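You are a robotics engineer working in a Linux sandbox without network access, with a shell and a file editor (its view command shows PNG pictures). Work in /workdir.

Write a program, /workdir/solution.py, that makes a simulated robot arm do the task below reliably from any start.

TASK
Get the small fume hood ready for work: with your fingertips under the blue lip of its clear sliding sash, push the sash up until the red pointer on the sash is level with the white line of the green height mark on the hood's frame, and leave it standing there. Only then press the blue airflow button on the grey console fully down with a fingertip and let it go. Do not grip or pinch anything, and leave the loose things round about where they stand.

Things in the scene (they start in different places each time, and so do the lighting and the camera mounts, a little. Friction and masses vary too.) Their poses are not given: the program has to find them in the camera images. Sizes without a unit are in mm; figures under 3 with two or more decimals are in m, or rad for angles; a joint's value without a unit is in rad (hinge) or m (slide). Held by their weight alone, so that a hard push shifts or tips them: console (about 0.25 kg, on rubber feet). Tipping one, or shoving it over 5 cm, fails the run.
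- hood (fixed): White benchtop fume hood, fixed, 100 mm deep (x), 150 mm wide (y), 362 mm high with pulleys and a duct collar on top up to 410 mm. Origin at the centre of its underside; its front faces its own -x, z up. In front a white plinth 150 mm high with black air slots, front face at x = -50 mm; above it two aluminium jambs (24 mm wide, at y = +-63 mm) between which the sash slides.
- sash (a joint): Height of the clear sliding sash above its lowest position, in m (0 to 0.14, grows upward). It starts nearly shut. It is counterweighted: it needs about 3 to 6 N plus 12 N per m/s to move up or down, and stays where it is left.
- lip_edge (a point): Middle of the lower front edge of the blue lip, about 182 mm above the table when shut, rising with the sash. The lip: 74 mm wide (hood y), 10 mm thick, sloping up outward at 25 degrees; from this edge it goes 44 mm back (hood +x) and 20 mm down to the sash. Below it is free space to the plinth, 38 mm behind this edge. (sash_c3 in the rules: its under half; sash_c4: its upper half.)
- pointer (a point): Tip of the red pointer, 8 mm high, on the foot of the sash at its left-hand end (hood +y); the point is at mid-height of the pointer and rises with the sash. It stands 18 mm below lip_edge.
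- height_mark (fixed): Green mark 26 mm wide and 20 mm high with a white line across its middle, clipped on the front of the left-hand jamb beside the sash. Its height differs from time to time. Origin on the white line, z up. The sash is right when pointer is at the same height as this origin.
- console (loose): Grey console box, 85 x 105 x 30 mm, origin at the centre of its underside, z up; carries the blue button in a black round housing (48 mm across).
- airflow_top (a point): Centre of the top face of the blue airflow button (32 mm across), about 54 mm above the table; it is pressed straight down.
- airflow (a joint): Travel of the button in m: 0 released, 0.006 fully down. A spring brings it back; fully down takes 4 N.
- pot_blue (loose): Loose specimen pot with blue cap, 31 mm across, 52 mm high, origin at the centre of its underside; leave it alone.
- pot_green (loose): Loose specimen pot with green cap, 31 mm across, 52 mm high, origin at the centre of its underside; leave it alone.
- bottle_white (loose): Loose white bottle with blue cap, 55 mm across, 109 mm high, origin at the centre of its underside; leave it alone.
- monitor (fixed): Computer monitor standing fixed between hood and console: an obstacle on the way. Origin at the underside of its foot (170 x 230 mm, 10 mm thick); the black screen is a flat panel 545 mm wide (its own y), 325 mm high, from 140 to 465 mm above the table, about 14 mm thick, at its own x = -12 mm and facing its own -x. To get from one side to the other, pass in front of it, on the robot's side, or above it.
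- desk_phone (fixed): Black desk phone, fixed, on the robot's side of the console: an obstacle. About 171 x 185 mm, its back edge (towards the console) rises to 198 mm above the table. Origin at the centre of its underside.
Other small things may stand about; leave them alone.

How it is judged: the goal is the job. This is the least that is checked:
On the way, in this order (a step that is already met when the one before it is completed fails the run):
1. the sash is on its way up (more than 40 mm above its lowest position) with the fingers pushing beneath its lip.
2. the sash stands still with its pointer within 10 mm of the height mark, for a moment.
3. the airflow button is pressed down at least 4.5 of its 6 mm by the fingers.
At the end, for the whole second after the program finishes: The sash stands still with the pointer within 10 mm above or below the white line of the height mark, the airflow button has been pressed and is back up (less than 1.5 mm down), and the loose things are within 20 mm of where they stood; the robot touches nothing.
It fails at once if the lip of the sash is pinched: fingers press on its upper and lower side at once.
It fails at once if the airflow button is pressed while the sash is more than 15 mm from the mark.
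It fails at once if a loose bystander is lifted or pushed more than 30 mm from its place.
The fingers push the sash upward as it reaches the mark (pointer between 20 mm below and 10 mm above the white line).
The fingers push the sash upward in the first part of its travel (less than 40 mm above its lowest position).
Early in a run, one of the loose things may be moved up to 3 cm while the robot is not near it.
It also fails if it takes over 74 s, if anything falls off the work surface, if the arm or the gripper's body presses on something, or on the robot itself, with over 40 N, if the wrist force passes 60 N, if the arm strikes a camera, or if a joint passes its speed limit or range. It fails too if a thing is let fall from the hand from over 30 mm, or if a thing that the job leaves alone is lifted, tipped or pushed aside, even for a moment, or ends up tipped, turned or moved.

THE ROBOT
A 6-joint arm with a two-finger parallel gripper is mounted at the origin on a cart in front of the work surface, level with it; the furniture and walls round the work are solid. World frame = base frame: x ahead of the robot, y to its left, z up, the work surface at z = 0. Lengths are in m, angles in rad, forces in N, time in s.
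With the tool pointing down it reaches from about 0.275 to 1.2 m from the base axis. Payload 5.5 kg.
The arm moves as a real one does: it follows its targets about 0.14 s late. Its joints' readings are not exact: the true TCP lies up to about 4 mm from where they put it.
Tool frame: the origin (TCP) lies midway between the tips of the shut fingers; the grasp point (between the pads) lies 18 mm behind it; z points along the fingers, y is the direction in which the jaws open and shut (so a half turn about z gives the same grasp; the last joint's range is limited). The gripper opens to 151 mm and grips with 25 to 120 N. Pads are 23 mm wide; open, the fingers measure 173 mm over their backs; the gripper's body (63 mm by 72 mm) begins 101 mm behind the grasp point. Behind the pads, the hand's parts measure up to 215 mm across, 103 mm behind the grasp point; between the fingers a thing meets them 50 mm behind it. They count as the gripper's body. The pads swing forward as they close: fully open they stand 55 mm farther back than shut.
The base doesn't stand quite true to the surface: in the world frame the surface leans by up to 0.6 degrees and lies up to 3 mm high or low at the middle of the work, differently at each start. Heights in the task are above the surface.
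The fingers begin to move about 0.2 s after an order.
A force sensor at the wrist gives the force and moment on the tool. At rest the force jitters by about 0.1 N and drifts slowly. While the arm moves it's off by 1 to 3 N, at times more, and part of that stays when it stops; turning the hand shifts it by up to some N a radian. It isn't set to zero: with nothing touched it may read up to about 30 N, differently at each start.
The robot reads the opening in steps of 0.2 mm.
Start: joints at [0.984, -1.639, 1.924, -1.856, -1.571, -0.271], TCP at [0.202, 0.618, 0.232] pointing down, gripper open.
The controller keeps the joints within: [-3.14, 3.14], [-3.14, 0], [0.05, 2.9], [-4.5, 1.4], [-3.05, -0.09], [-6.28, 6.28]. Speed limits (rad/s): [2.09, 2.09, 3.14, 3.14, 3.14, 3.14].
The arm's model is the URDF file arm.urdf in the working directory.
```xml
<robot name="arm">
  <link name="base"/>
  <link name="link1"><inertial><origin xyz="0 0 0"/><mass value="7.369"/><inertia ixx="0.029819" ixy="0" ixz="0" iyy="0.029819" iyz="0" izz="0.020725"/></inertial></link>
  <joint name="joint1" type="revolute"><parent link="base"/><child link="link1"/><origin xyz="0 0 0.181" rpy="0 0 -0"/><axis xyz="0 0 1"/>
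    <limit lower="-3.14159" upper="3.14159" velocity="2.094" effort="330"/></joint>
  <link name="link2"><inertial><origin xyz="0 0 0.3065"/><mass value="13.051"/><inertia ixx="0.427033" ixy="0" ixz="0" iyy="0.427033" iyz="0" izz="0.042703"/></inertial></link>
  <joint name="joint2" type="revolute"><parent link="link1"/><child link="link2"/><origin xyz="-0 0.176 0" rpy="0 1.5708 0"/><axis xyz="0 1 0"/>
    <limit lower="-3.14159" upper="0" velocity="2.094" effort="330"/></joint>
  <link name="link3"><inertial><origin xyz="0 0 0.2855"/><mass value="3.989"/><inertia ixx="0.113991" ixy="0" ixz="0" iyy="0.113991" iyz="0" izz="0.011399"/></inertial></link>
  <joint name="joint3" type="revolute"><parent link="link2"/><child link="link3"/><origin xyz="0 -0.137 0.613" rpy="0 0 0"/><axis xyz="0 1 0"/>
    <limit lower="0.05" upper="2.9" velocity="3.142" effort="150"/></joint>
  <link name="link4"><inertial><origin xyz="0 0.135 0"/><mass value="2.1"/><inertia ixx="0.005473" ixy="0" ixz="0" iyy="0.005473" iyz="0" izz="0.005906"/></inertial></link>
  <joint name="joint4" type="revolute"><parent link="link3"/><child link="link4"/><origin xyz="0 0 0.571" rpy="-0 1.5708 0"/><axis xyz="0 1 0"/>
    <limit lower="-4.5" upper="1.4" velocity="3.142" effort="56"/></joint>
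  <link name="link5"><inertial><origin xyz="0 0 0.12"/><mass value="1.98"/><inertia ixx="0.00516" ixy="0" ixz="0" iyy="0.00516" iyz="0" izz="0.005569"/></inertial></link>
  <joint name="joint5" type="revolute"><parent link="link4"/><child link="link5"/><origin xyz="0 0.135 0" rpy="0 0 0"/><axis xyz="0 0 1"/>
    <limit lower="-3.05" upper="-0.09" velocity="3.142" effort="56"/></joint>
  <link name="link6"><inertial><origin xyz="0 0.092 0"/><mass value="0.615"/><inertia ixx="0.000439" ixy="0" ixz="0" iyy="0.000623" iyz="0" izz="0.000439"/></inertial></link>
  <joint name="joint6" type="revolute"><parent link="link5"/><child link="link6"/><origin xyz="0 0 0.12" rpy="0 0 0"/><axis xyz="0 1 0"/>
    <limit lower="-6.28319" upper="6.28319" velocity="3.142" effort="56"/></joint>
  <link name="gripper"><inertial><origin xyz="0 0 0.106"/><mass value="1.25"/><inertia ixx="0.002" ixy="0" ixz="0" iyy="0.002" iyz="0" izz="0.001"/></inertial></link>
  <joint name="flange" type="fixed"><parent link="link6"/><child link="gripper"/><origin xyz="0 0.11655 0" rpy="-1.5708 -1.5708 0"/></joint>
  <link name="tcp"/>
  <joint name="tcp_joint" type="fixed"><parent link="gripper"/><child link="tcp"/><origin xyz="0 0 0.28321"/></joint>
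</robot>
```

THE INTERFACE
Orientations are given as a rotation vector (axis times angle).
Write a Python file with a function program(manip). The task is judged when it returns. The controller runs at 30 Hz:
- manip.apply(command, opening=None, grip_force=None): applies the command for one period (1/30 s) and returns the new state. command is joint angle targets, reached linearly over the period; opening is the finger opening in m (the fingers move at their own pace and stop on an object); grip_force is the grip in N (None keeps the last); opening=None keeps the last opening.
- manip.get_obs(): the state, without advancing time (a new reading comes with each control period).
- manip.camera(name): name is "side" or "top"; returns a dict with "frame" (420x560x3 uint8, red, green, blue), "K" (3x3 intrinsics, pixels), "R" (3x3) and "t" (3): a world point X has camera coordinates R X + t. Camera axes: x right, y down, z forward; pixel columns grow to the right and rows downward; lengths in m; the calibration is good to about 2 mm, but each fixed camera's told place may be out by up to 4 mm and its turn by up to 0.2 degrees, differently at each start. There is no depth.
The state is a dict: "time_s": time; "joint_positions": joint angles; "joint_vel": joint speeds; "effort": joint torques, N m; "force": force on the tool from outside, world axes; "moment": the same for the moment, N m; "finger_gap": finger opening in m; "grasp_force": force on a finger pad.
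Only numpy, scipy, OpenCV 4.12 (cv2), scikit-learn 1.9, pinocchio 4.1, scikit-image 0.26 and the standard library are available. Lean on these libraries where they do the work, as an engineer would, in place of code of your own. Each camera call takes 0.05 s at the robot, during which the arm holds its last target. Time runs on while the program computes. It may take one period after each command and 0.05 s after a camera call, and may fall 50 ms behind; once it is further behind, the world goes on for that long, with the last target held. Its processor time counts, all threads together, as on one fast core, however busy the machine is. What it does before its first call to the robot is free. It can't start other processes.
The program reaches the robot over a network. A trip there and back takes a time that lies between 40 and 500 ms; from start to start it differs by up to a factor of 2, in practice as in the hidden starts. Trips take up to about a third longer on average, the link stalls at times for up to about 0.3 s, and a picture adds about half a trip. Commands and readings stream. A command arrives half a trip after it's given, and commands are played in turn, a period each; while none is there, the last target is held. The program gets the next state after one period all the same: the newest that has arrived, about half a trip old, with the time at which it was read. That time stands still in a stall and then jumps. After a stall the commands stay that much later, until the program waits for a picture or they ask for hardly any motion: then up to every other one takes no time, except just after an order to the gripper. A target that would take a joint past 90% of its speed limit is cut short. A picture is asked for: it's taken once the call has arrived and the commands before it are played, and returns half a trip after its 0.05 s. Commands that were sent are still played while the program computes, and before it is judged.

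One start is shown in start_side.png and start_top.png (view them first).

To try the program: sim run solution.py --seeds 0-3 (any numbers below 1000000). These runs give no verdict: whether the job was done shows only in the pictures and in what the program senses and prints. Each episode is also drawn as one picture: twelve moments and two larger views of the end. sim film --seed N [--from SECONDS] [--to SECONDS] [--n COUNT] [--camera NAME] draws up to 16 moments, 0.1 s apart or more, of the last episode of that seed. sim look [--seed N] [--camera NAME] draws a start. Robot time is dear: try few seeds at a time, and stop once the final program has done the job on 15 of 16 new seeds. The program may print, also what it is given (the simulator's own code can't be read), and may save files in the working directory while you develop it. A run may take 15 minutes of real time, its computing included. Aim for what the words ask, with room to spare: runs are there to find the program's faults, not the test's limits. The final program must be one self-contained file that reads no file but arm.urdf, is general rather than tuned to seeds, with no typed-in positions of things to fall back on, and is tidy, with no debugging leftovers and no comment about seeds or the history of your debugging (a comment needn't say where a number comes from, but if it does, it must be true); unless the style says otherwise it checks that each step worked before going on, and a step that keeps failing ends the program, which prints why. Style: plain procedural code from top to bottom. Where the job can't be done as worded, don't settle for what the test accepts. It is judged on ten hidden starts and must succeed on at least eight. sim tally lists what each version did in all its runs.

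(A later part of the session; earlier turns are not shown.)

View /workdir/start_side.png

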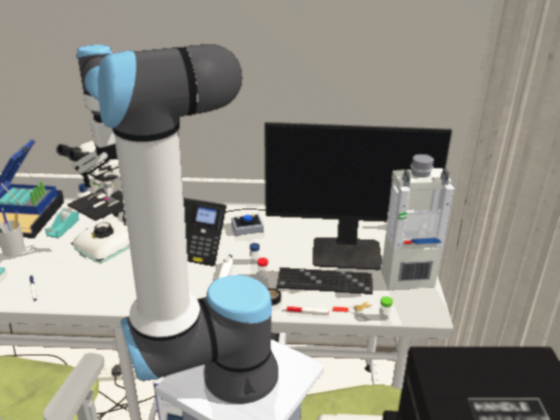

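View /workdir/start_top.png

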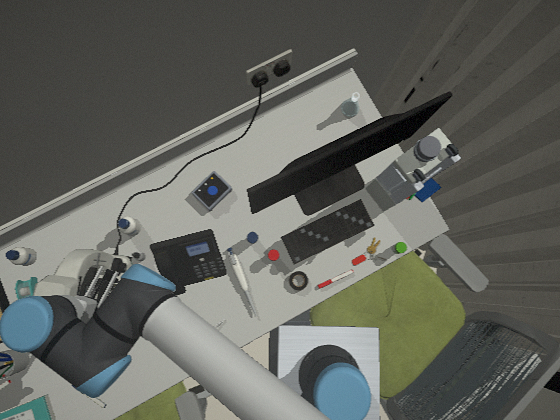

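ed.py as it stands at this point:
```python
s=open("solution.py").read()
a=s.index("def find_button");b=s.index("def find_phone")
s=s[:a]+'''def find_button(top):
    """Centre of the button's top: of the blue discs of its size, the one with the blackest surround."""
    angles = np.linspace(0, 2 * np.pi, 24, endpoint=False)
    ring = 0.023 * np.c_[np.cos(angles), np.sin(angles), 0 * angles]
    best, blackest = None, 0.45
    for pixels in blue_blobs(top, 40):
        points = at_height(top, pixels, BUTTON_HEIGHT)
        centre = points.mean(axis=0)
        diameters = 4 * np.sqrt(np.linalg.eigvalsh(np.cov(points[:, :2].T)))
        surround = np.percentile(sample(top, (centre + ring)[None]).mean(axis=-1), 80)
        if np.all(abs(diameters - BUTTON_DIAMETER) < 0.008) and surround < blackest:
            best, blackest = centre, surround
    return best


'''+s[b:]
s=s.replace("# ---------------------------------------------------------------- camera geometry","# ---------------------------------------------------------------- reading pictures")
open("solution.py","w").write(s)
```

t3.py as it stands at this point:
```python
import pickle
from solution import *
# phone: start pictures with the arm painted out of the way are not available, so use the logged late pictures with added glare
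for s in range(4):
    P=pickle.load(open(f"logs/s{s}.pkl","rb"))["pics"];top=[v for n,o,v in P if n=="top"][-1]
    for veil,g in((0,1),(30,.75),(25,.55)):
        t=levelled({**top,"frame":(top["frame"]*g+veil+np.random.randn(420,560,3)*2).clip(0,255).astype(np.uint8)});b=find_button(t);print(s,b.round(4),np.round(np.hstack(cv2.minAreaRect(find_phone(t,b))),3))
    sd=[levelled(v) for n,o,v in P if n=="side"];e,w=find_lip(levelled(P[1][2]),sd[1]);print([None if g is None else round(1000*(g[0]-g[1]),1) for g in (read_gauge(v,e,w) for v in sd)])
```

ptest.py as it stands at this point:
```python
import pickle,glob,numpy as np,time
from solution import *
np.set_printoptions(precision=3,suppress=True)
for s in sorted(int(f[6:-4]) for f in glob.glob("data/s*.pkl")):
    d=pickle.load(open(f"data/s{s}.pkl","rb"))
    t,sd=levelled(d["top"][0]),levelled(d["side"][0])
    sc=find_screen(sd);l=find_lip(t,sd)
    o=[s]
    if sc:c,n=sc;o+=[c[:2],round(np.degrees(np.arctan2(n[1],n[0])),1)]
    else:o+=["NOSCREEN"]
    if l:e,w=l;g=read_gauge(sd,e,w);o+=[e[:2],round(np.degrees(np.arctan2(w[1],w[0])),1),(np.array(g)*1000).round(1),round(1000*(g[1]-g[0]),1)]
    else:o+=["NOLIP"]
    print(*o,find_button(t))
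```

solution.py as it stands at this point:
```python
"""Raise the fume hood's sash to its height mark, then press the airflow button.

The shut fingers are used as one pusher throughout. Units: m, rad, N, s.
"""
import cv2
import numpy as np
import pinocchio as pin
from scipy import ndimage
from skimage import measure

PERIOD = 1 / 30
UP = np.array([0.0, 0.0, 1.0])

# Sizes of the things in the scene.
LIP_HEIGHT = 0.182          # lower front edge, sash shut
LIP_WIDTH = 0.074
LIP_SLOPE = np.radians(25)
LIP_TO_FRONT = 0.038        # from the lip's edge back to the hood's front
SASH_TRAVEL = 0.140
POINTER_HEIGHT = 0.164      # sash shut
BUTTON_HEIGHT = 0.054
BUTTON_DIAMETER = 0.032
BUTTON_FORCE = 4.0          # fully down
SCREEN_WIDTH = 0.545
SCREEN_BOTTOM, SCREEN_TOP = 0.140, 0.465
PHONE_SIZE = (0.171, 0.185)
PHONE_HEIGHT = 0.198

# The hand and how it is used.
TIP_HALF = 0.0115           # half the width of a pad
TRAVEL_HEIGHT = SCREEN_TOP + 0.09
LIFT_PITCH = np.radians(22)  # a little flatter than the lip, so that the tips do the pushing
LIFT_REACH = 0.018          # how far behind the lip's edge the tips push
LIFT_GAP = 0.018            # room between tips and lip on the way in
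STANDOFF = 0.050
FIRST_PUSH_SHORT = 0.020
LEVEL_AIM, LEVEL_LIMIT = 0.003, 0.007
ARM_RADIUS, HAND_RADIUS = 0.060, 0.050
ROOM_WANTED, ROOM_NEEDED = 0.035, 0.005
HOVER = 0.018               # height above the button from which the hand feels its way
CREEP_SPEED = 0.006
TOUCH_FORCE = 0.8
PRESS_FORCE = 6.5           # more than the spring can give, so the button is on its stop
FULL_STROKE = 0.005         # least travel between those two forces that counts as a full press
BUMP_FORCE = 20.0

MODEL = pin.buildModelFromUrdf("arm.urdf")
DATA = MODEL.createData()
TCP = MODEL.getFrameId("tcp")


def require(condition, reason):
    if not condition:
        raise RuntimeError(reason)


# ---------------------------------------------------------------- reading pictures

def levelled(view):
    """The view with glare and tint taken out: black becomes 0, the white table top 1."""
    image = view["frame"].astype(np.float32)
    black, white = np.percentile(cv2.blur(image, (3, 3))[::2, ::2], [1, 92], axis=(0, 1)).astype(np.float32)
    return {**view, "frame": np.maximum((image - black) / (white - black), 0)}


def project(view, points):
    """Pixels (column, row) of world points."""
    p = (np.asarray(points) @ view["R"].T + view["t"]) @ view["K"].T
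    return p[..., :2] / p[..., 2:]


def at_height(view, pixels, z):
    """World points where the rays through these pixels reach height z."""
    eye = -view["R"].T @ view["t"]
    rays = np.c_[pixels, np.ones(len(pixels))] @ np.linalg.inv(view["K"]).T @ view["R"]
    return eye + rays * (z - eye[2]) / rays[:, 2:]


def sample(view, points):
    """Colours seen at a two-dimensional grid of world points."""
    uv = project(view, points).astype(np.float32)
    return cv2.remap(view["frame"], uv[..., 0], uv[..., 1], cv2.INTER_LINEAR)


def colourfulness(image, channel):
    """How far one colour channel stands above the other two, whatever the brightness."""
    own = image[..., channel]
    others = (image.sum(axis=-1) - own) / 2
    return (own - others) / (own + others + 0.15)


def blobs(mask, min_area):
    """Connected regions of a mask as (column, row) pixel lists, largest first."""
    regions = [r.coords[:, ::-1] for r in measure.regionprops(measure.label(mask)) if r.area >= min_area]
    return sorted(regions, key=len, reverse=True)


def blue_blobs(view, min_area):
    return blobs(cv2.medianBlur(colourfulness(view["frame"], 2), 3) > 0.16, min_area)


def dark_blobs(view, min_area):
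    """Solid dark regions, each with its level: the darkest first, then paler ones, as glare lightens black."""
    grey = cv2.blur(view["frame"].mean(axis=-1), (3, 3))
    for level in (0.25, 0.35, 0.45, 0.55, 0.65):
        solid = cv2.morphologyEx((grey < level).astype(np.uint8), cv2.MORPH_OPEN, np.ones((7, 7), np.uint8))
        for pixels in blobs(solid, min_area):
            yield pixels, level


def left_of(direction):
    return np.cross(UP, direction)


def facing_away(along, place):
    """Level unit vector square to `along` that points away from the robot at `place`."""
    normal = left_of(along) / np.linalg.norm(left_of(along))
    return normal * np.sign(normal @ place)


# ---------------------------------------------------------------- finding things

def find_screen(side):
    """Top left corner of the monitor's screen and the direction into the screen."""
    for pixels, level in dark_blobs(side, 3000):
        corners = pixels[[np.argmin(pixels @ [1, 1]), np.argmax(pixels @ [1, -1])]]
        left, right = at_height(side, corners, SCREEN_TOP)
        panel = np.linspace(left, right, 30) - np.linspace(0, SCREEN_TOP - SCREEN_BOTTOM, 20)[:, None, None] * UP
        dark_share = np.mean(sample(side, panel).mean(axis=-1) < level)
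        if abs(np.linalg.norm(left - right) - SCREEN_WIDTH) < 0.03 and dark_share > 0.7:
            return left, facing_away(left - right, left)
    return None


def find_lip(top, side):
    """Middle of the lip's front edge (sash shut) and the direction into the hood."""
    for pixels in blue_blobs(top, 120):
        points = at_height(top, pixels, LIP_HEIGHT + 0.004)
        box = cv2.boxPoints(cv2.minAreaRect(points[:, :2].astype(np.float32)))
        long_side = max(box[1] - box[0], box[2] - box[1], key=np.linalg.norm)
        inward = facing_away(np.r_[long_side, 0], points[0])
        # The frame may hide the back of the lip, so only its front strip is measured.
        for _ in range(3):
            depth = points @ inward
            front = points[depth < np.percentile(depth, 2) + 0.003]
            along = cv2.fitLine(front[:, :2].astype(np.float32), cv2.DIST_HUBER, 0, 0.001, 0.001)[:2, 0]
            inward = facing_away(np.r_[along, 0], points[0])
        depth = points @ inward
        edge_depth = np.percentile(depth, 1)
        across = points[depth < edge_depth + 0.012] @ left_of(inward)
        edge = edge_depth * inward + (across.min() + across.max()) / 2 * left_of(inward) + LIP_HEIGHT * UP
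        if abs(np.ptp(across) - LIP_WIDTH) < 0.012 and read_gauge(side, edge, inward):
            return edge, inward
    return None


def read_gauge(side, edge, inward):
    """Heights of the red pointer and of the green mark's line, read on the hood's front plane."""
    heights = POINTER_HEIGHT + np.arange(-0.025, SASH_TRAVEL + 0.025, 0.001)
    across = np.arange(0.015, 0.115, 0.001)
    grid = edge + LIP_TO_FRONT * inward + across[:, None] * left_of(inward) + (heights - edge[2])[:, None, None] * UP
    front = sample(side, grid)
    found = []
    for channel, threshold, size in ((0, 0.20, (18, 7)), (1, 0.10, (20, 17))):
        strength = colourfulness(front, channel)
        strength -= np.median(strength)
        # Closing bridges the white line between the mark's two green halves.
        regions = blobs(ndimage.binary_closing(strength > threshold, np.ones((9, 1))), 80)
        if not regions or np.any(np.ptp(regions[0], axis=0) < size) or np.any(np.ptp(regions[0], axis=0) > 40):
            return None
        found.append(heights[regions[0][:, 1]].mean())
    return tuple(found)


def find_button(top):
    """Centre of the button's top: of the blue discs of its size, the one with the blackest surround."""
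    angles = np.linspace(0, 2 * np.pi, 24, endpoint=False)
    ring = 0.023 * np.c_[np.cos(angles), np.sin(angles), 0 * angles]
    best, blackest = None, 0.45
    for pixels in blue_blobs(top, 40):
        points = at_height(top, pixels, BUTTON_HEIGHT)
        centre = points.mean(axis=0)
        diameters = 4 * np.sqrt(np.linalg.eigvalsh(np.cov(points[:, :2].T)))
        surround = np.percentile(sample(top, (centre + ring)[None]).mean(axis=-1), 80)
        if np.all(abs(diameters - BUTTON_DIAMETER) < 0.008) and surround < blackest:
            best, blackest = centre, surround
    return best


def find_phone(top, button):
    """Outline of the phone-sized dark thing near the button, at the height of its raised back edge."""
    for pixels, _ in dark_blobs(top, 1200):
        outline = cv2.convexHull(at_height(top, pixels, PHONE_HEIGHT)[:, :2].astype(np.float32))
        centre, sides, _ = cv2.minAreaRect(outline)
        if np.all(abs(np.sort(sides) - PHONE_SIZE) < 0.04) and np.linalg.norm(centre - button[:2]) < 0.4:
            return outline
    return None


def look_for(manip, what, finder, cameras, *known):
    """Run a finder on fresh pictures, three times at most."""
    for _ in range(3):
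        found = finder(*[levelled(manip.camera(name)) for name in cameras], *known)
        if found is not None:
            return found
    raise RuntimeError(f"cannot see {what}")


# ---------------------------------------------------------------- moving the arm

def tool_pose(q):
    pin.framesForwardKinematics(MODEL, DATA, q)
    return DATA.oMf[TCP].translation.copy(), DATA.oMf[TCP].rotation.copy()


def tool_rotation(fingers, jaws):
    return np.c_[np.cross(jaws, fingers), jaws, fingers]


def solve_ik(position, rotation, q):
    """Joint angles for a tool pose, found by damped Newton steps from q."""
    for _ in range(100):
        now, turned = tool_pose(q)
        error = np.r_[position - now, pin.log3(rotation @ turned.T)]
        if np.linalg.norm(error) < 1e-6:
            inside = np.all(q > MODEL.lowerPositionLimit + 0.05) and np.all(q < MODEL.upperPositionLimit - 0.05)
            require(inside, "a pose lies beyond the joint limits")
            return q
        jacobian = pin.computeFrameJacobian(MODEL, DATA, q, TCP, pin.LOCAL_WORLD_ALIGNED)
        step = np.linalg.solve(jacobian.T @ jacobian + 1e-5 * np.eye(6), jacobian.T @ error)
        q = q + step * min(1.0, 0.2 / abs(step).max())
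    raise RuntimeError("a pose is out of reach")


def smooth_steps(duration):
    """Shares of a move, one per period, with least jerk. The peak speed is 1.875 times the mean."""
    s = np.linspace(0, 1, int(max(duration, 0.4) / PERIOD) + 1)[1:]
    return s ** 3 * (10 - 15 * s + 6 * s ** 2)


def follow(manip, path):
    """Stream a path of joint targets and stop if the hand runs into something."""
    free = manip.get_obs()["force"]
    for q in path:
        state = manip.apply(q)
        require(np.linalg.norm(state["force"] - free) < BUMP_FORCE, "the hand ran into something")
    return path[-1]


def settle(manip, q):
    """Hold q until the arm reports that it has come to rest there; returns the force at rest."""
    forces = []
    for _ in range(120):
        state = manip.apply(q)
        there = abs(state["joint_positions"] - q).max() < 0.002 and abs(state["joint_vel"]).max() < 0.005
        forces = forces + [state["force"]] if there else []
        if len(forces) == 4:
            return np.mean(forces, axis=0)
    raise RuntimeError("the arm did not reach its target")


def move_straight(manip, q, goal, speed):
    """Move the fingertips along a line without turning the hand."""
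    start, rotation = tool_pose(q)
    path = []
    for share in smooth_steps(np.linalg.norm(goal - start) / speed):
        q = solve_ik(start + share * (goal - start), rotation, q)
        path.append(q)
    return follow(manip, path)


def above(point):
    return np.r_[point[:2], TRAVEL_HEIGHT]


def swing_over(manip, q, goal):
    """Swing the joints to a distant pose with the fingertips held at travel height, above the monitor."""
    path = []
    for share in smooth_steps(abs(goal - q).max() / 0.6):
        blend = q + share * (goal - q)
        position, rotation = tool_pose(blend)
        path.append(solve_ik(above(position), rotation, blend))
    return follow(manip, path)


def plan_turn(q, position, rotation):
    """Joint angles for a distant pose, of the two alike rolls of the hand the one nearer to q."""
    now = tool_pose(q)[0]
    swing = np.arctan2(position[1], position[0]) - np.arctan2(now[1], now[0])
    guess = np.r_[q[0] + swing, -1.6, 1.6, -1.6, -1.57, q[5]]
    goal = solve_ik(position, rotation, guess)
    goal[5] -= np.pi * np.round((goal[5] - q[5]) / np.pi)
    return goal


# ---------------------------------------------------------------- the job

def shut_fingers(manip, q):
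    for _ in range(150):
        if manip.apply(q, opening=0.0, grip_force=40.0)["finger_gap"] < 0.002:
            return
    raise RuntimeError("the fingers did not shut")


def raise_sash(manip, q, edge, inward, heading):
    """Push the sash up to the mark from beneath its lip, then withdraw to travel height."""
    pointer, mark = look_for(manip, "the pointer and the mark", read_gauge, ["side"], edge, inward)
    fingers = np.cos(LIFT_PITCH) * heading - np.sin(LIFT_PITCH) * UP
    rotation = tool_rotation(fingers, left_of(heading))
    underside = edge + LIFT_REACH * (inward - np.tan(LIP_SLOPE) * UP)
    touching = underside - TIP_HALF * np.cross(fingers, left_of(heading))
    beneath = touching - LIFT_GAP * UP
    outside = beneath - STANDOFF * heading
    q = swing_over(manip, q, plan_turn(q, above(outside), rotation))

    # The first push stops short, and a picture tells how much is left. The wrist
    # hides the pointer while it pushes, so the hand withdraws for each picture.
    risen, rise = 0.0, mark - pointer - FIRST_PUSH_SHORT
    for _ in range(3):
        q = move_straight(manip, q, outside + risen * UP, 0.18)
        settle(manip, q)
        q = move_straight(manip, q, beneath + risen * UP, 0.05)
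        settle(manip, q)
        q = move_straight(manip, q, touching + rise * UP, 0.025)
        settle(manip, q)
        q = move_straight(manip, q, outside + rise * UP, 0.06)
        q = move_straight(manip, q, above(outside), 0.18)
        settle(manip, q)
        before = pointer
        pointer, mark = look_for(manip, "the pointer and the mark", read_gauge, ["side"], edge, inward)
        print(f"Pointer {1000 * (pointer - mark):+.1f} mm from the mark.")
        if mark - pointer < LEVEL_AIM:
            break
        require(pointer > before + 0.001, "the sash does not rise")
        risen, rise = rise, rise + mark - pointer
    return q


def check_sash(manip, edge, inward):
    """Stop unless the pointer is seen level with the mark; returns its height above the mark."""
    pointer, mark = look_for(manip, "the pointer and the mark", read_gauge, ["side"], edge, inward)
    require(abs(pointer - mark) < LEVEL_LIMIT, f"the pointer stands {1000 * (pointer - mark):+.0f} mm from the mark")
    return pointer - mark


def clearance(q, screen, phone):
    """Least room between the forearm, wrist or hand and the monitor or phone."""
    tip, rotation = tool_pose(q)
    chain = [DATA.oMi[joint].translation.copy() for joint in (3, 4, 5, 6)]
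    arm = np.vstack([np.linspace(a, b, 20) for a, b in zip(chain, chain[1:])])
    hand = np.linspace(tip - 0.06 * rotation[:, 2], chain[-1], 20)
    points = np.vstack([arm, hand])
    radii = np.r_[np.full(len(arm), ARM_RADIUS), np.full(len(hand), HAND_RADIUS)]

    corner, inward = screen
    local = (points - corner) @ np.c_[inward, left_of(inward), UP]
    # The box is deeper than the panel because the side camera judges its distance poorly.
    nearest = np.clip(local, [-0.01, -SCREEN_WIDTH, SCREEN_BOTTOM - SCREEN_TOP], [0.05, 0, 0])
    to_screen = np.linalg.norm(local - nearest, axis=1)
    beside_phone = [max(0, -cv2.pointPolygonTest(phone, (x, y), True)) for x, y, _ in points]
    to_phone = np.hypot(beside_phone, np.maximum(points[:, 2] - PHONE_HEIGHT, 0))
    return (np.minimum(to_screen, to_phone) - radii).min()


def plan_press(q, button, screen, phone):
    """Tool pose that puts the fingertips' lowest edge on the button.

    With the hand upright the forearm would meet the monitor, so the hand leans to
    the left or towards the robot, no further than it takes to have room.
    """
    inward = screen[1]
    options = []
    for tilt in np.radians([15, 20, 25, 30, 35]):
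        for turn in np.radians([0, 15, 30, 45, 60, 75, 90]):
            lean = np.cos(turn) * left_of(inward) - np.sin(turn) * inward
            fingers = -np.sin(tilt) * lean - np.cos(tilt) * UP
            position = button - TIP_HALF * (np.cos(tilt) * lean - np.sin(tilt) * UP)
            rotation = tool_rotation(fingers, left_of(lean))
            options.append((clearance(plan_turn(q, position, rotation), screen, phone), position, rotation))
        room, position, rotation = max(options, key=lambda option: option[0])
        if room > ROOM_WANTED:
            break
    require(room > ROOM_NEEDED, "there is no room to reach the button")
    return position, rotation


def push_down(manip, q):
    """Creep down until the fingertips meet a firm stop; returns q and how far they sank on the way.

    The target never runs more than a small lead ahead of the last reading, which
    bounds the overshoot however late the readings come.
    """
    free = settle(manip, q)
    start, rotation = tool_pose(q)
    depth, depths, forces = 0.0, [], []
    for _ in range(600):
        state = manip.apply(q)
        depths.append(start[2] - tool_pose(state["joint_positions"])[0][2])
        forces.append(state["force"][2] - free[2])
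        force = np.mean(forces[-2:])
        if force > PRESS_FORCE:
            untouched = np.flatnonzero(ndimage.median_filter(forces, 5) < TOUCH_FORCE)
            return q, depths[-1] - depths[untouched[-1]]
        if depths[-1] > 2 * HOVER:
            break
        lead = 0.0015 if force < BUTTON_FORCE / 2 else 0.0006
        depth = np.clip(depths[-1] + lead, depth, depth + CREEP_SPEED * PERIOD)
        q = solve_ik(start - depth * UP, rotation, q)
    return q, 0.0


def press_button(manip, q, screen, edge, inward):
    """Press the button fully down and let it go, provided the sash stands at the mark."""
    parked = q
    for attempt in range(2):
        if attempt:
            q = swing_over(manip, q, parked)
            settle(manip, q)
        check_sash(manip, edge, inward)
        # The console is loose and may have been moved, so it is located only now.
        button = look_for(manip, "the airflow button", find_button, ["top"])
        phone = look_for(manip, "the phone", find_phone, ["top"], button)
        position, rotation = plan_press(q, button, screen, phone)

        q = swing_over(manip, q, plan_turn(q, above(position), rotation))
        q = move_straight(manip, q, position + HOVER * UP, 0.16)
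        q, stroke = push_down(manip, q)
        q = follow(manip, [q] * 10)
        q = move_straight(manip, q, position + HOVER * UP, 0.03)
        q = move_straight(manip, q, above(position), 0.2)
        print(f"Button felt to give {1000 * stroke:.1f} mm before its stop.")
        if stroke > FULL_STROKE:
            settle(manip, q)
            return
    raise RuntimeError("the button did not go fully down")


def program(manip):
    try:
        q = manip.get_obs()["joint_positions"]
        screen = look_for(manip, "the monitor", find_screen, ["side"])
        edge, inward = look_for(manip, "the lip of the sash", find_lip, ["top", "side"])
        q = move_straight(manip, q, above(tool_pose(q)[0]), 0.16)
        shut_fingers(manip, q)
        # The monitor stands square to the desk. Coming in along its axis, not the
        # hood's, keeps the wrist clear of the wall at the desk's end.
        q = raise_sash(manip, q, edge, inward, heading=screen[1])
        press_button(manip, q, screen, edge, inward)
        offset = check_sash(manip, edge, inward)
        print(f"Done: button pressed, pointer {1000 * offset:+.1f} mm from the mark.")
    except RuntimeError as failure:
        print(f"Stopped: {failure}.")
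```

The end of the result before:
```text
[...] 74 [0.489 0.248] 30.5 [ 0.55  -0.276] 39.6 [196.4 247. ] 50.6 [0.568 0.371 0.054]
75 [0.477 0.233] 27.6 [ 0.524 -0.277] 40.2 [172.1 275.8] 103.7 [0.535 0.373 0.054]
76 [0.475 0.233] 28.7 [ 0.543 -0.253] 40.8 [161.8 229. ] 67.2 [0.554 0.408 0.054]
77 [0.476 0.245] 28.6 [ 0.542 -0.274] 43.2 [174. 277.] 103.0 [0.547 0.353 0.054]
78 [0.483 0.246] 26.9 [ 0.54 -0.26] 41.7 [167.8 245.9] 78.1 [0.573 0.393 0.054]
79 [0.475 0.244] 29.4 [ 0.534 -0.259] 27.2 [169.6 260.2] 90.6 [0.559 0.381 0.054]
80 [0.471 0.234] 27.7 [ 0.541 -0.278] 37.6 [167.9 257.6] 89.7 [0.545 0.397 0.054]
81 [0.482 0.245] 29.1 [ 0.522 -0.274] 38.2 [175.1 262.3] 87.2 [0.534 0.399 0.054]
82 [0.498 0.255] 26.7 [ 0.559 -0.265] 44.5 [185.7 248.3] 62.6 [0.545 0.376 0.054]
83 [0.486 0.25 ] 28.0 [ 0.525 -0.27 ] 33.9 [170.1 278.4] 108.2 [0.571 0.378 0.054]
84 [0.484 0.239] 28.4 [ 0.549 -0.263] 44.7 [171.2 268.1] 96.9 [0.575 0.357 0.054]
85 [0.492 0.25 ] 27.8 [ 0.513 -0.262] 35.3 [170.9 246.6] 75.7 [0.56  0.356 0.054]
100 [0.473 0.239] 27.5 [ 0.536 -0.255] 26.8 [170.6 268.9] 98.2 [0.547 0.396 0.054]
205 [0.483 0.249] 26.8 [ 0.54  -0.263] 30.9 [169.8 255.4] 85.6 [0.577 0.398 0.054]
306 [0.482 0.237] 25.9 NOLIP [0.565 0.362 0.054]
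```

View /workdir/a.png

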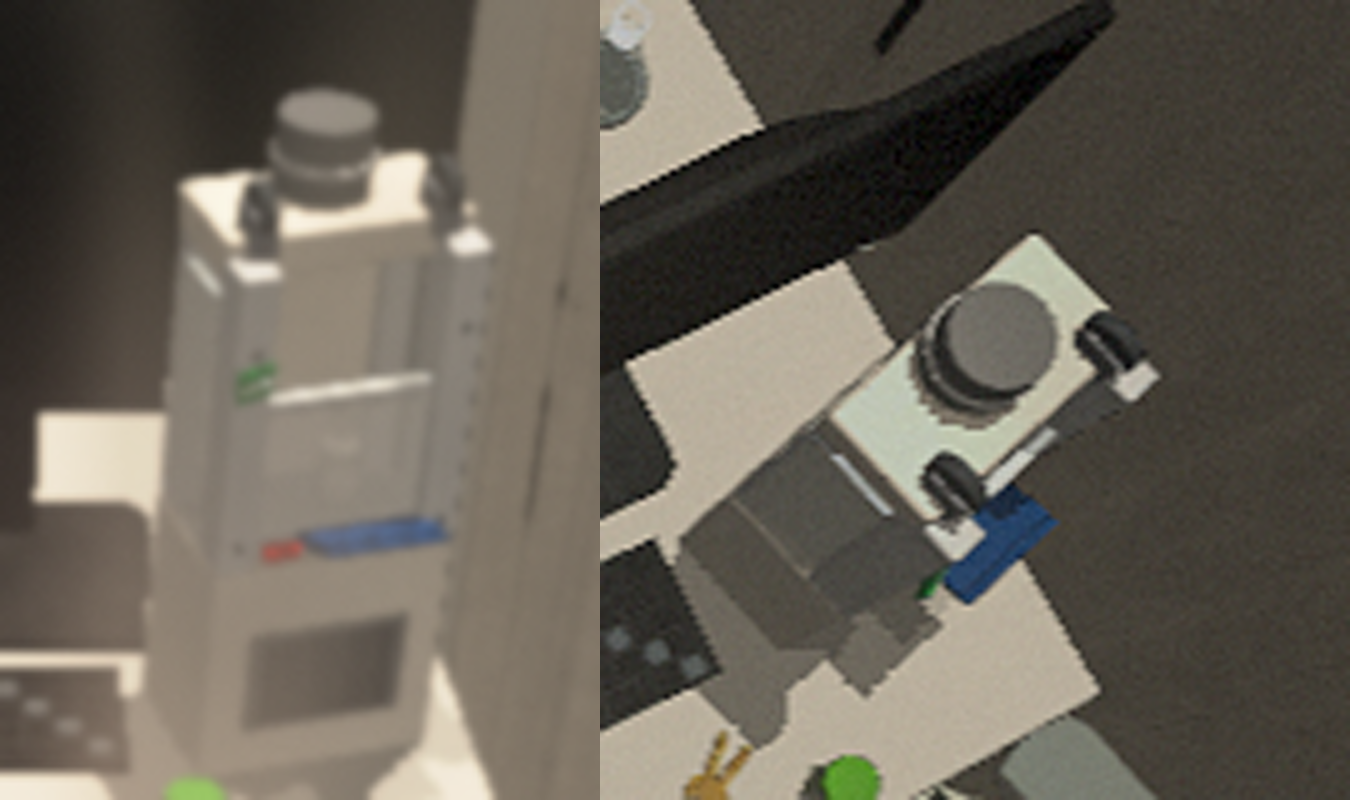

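```bash
cd /workdir; python - <<'E'
import pickle,cv2,numpy as np
R=[]
for s in (306,50,74):
    d=pickle.load(open(f"data/s{s}.pkl","rb"));R.append(np.hstack([d["side"][0]["frame"],d["top"][0]["frame"],cv2.resize(d["top"][0]["frame"][135:240,380:485],None,fx=4,fy=4)]))
cv2.imwrite("a.png",np.vstack(R)[:,:,::-1])
E
```

View /workdir/a.png

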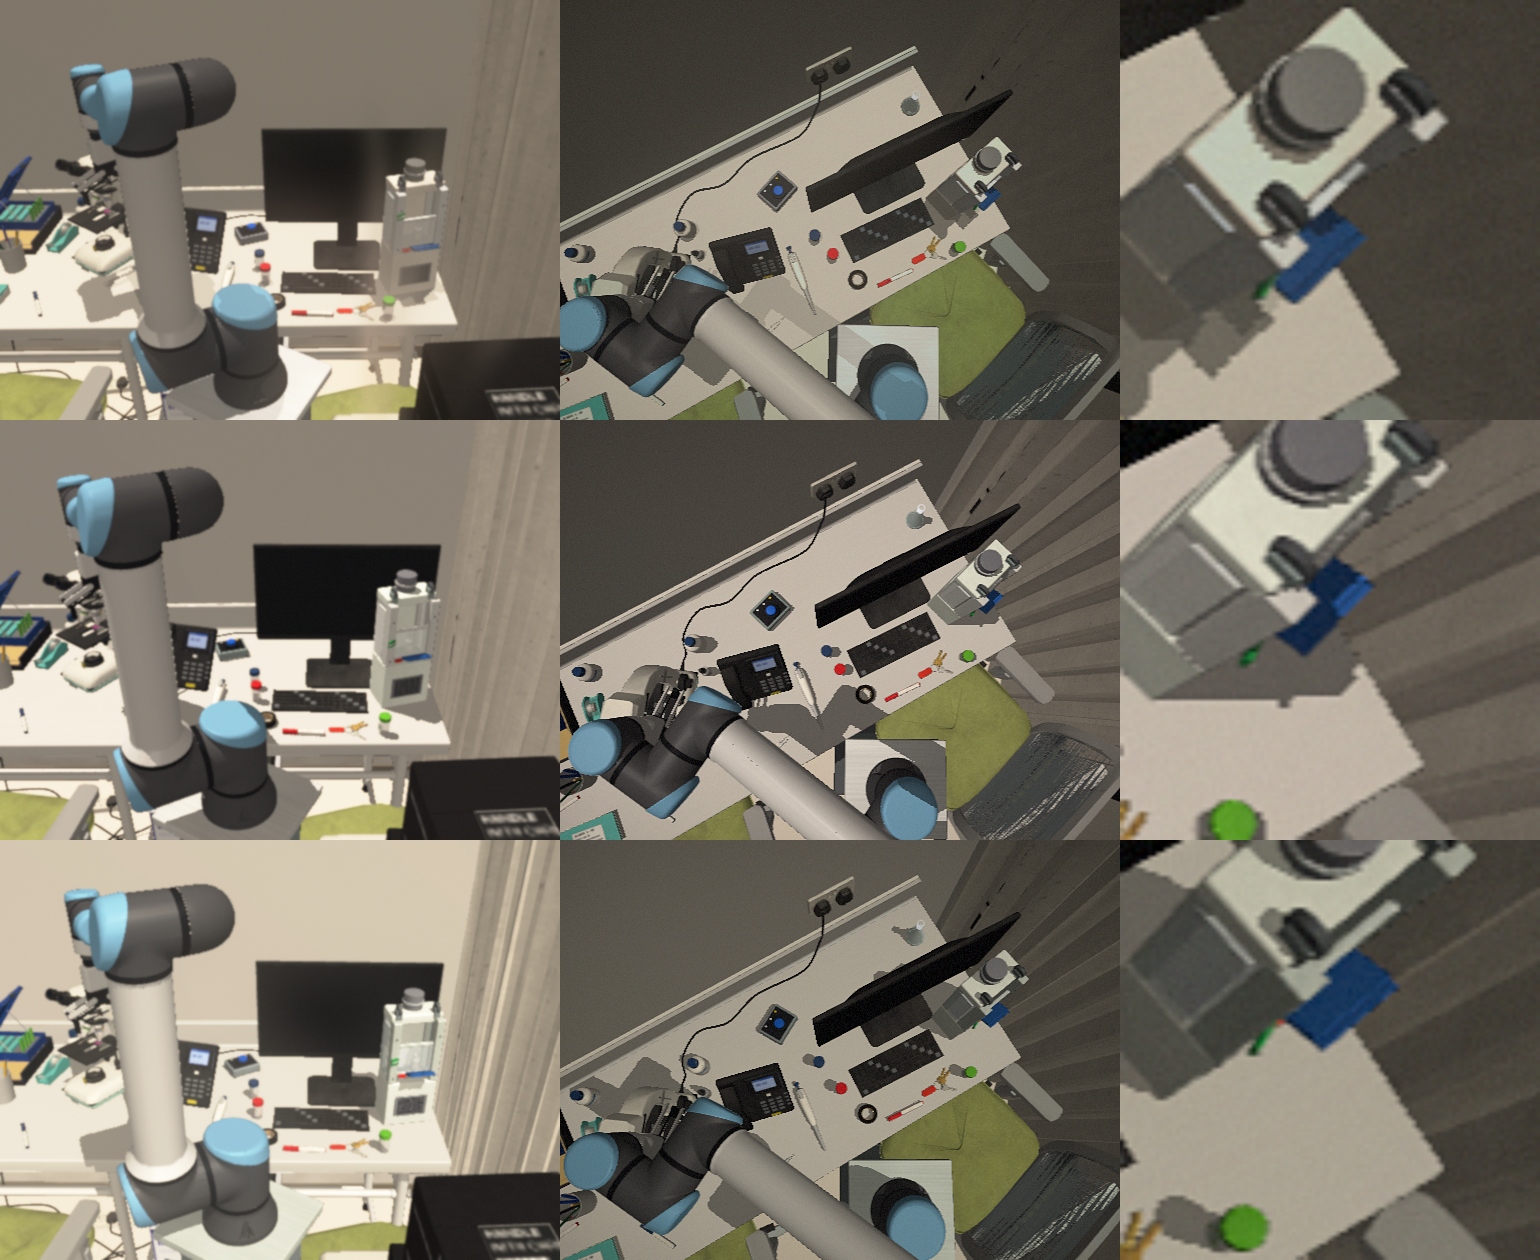

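```bash
cd /workdir; cat > ed.py <<'E'
s=open("solution.py").read()
a=s.index("        box = cv2.boxPoints");b=s.index("        for _ in range(3):\n            depth")
s=s[:a]+'''        # The frame may hide the back of the lip, so only its front is measured: the
        # longest straight edge on the robot's side.
        angles = np.arctan2(points[0, 1], points[0, 0]) + np.radians(np.arange(-88, 89))
        directions = np.c_[np.cos(angles), np.sin(angles), 0 * angles]
        depths = points @ directions.T
        inward = directions[np.argmax(np.sum(depths < np.percentile(depths, 1, axis=0) + 0.005, axis=0))]
'''+s[b:]
s=s.replace('''    for channel, threshold, size in ((0, 0.20, (18, 7)), (1, 0.10, (20, 17))):
        strength = colourfulness(front, channel)
        strength -= np.median(strength)
        # Closing bridges the white line between the mark's two green halves.
        regions = blobs(ndimage.binary_closing(strength > threshold, np.ones((9, 1))), 80)
        if not regions or np.any(np.ptp(regions[0], axis=0) < size) or np.any(np.ptp(regions[0], axis=0) > 40):
            return None
''','''    for channel, least_size in ((0, (16, 6)), (1, (18, 15))):
        strength = colourfulness(front, channel)
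        strength -= np.median(strength)
        # Flare pales the colours, so the cut follows their peak. Closing bridges the
        # white line between the mark's two green halves.
        coloured = strength > max(0.33 * strength.max(), 0.03)
        regions = blobs(ndimage.binary_closing(coloured, np.ones((9, 1))), 80)
        size = np.ptp(regions[0], axis=0) if regions else np.zeros(2)
        if np.any(size < least_size) or np.any(size > 42):
            return None
''')
s=s.replace('''    for _ in range(3):
        q = move_straight(manip, q, outside + risen''','''    for push in range(3):
        q = move_straight(manip, q, outside + risen''')
s=s.replace('''        require(pointer > before + 0.001, "the sash does not rise")''','''        # A sash that starts a little open may lie above a short first push.
        require(push == 0 or pointer > before + 0.001, "the sash does not rise")''')
s=s.replace("SASH_TRAVEL + 0.025, 0.001","SASH_TRAVEL + 0.035, 0.001")
open("solution.py","w").write(s)
E
python ed.py; python ptest.py > new.txt; grep -e NO -e None -e "^50 " -e "^306" -e "^74 " new.txt; python t3.py | grep float
cat > ov.py <<'E'
import pickle,glob,old
from solution import *
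ims=[];tp=[];st=[]
for s in sorted(int(f[6:-4]) for f in glob.glob("data/s*.pkl")):
    d=pickle.load(open(f"data/s{s}.pkl","rb"));t,sd=levelled(d["top"][0]),levelled(d["side"][0]);l=find_lip(t,sd)
    if l is None: continue
    e,w=l;p,m=read_gauge(sd,e,w)
    H=np.arange(.32,.14,-.001);A=np.arange(.115,.015,-.001)
    f=sample(sd,e+.038*w+A[:,None]*left_of(w)+(H-e[2])[:,None,None]*UP)
    row=[]
    for ch in (0,1):
        c=colourfulness(f,ch);c-=np.median(c);r=blobs(ndimage.binary_closing(c>max(.33*c.max(),.03),np.ones((9,1))),1);row+=[c.max(),*np.ptp(r[0],axis=0),len(r[1]) if len(r)>1 else 0,A[r[0][:,0]].mean()]
    st.append(row)
    im=(f*230).clip(0,255).astype(np.uint8)
    for z in (p,m):i=int(round((.32-z)*1000));im[i,:12]=im[i,-12:]=(255,255,0)
    cv2.putText(im,str(s),(60,15),0,.45,(0,0,255));ims.append(im)
    f=sample(t,e+.004*UP+np.arange(.055,-.025,-.001)[:,None,None]*w+np.arange(.05,-.05,-.001)[:,None]*left_of(w));im=(f*300).clip(0,255).astype(np.uint8);im[55,::3]=255;im[::3,13]=255;im[::3,87]=255;tp.append(im)
np.set_printoptions(precision=3,suppress=True);print(len(st));print(np.min(st,0));print(np.median(st,0));print(np.max(st,0))
def mos(L,n):
    L=L+[0*L[0]]*(-len(L)%n);return np.vstack([np.hstack(L[i:i+n]) for i in range(0,len(L),n)])[:,:,::-1]
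cv2.imwrite("a.png",mos(ims,15));cv2.imwrite("b.png",mos(tp,15))
E
python ov.py
```

View /workdir/a.png

View /workdir/b.png

```text
50 [0.475 0.238] 27.2 [ 0.547 -0.263] 45.0 [166.3 233.3] 67.0 [0.544 0.4   0.054]
74 [0.489 0.248] 30.5 [ 0.55  -0.275] 39.1 [196.  246.5] 50.6 [0.568 0.371 0.054]
306 [0.482 0.237] 25.9 [ 0.522 -0.273] 42.5 [152.6 273.4] 120.8 [0.565 0.362 0.054]
[np.float64(-90.8), np.float64(-90.9), np.float64(-90.9), None, np.float64(-30.2), None, np.float64(0.1), np.float64(0.1)]
[np.float64(-102.6), np.float64(-102.6), np.float64(-102.5), None, np.float64(-29.2), None, np.float64(0.2), np.float64(0.1)]
[np.float64(-71.2), np.float64(-71.3), np.float64(-71.3), np.float64(-15.9), np.float64(-0.1), np.float64(0.0), np.float64(-0.1)]
[np.float64(-79.8), np.float64(-79.7), np.float64(-79.8), np.float64(-26.5), np.float64(-0.4), np.float64(-0.3), np.float64(-0.4)]
89
[ 0.281 21.    11.     0.     0.035  0.185 19.    17.     0.     0.063]
[ 0.631 24.    13.     0.     0.05   0.324 23.    23.     0.     0.078]
[ 0.738 27.    15.     0.     0.065  0.374 25.    26.     1.     0.092]
```

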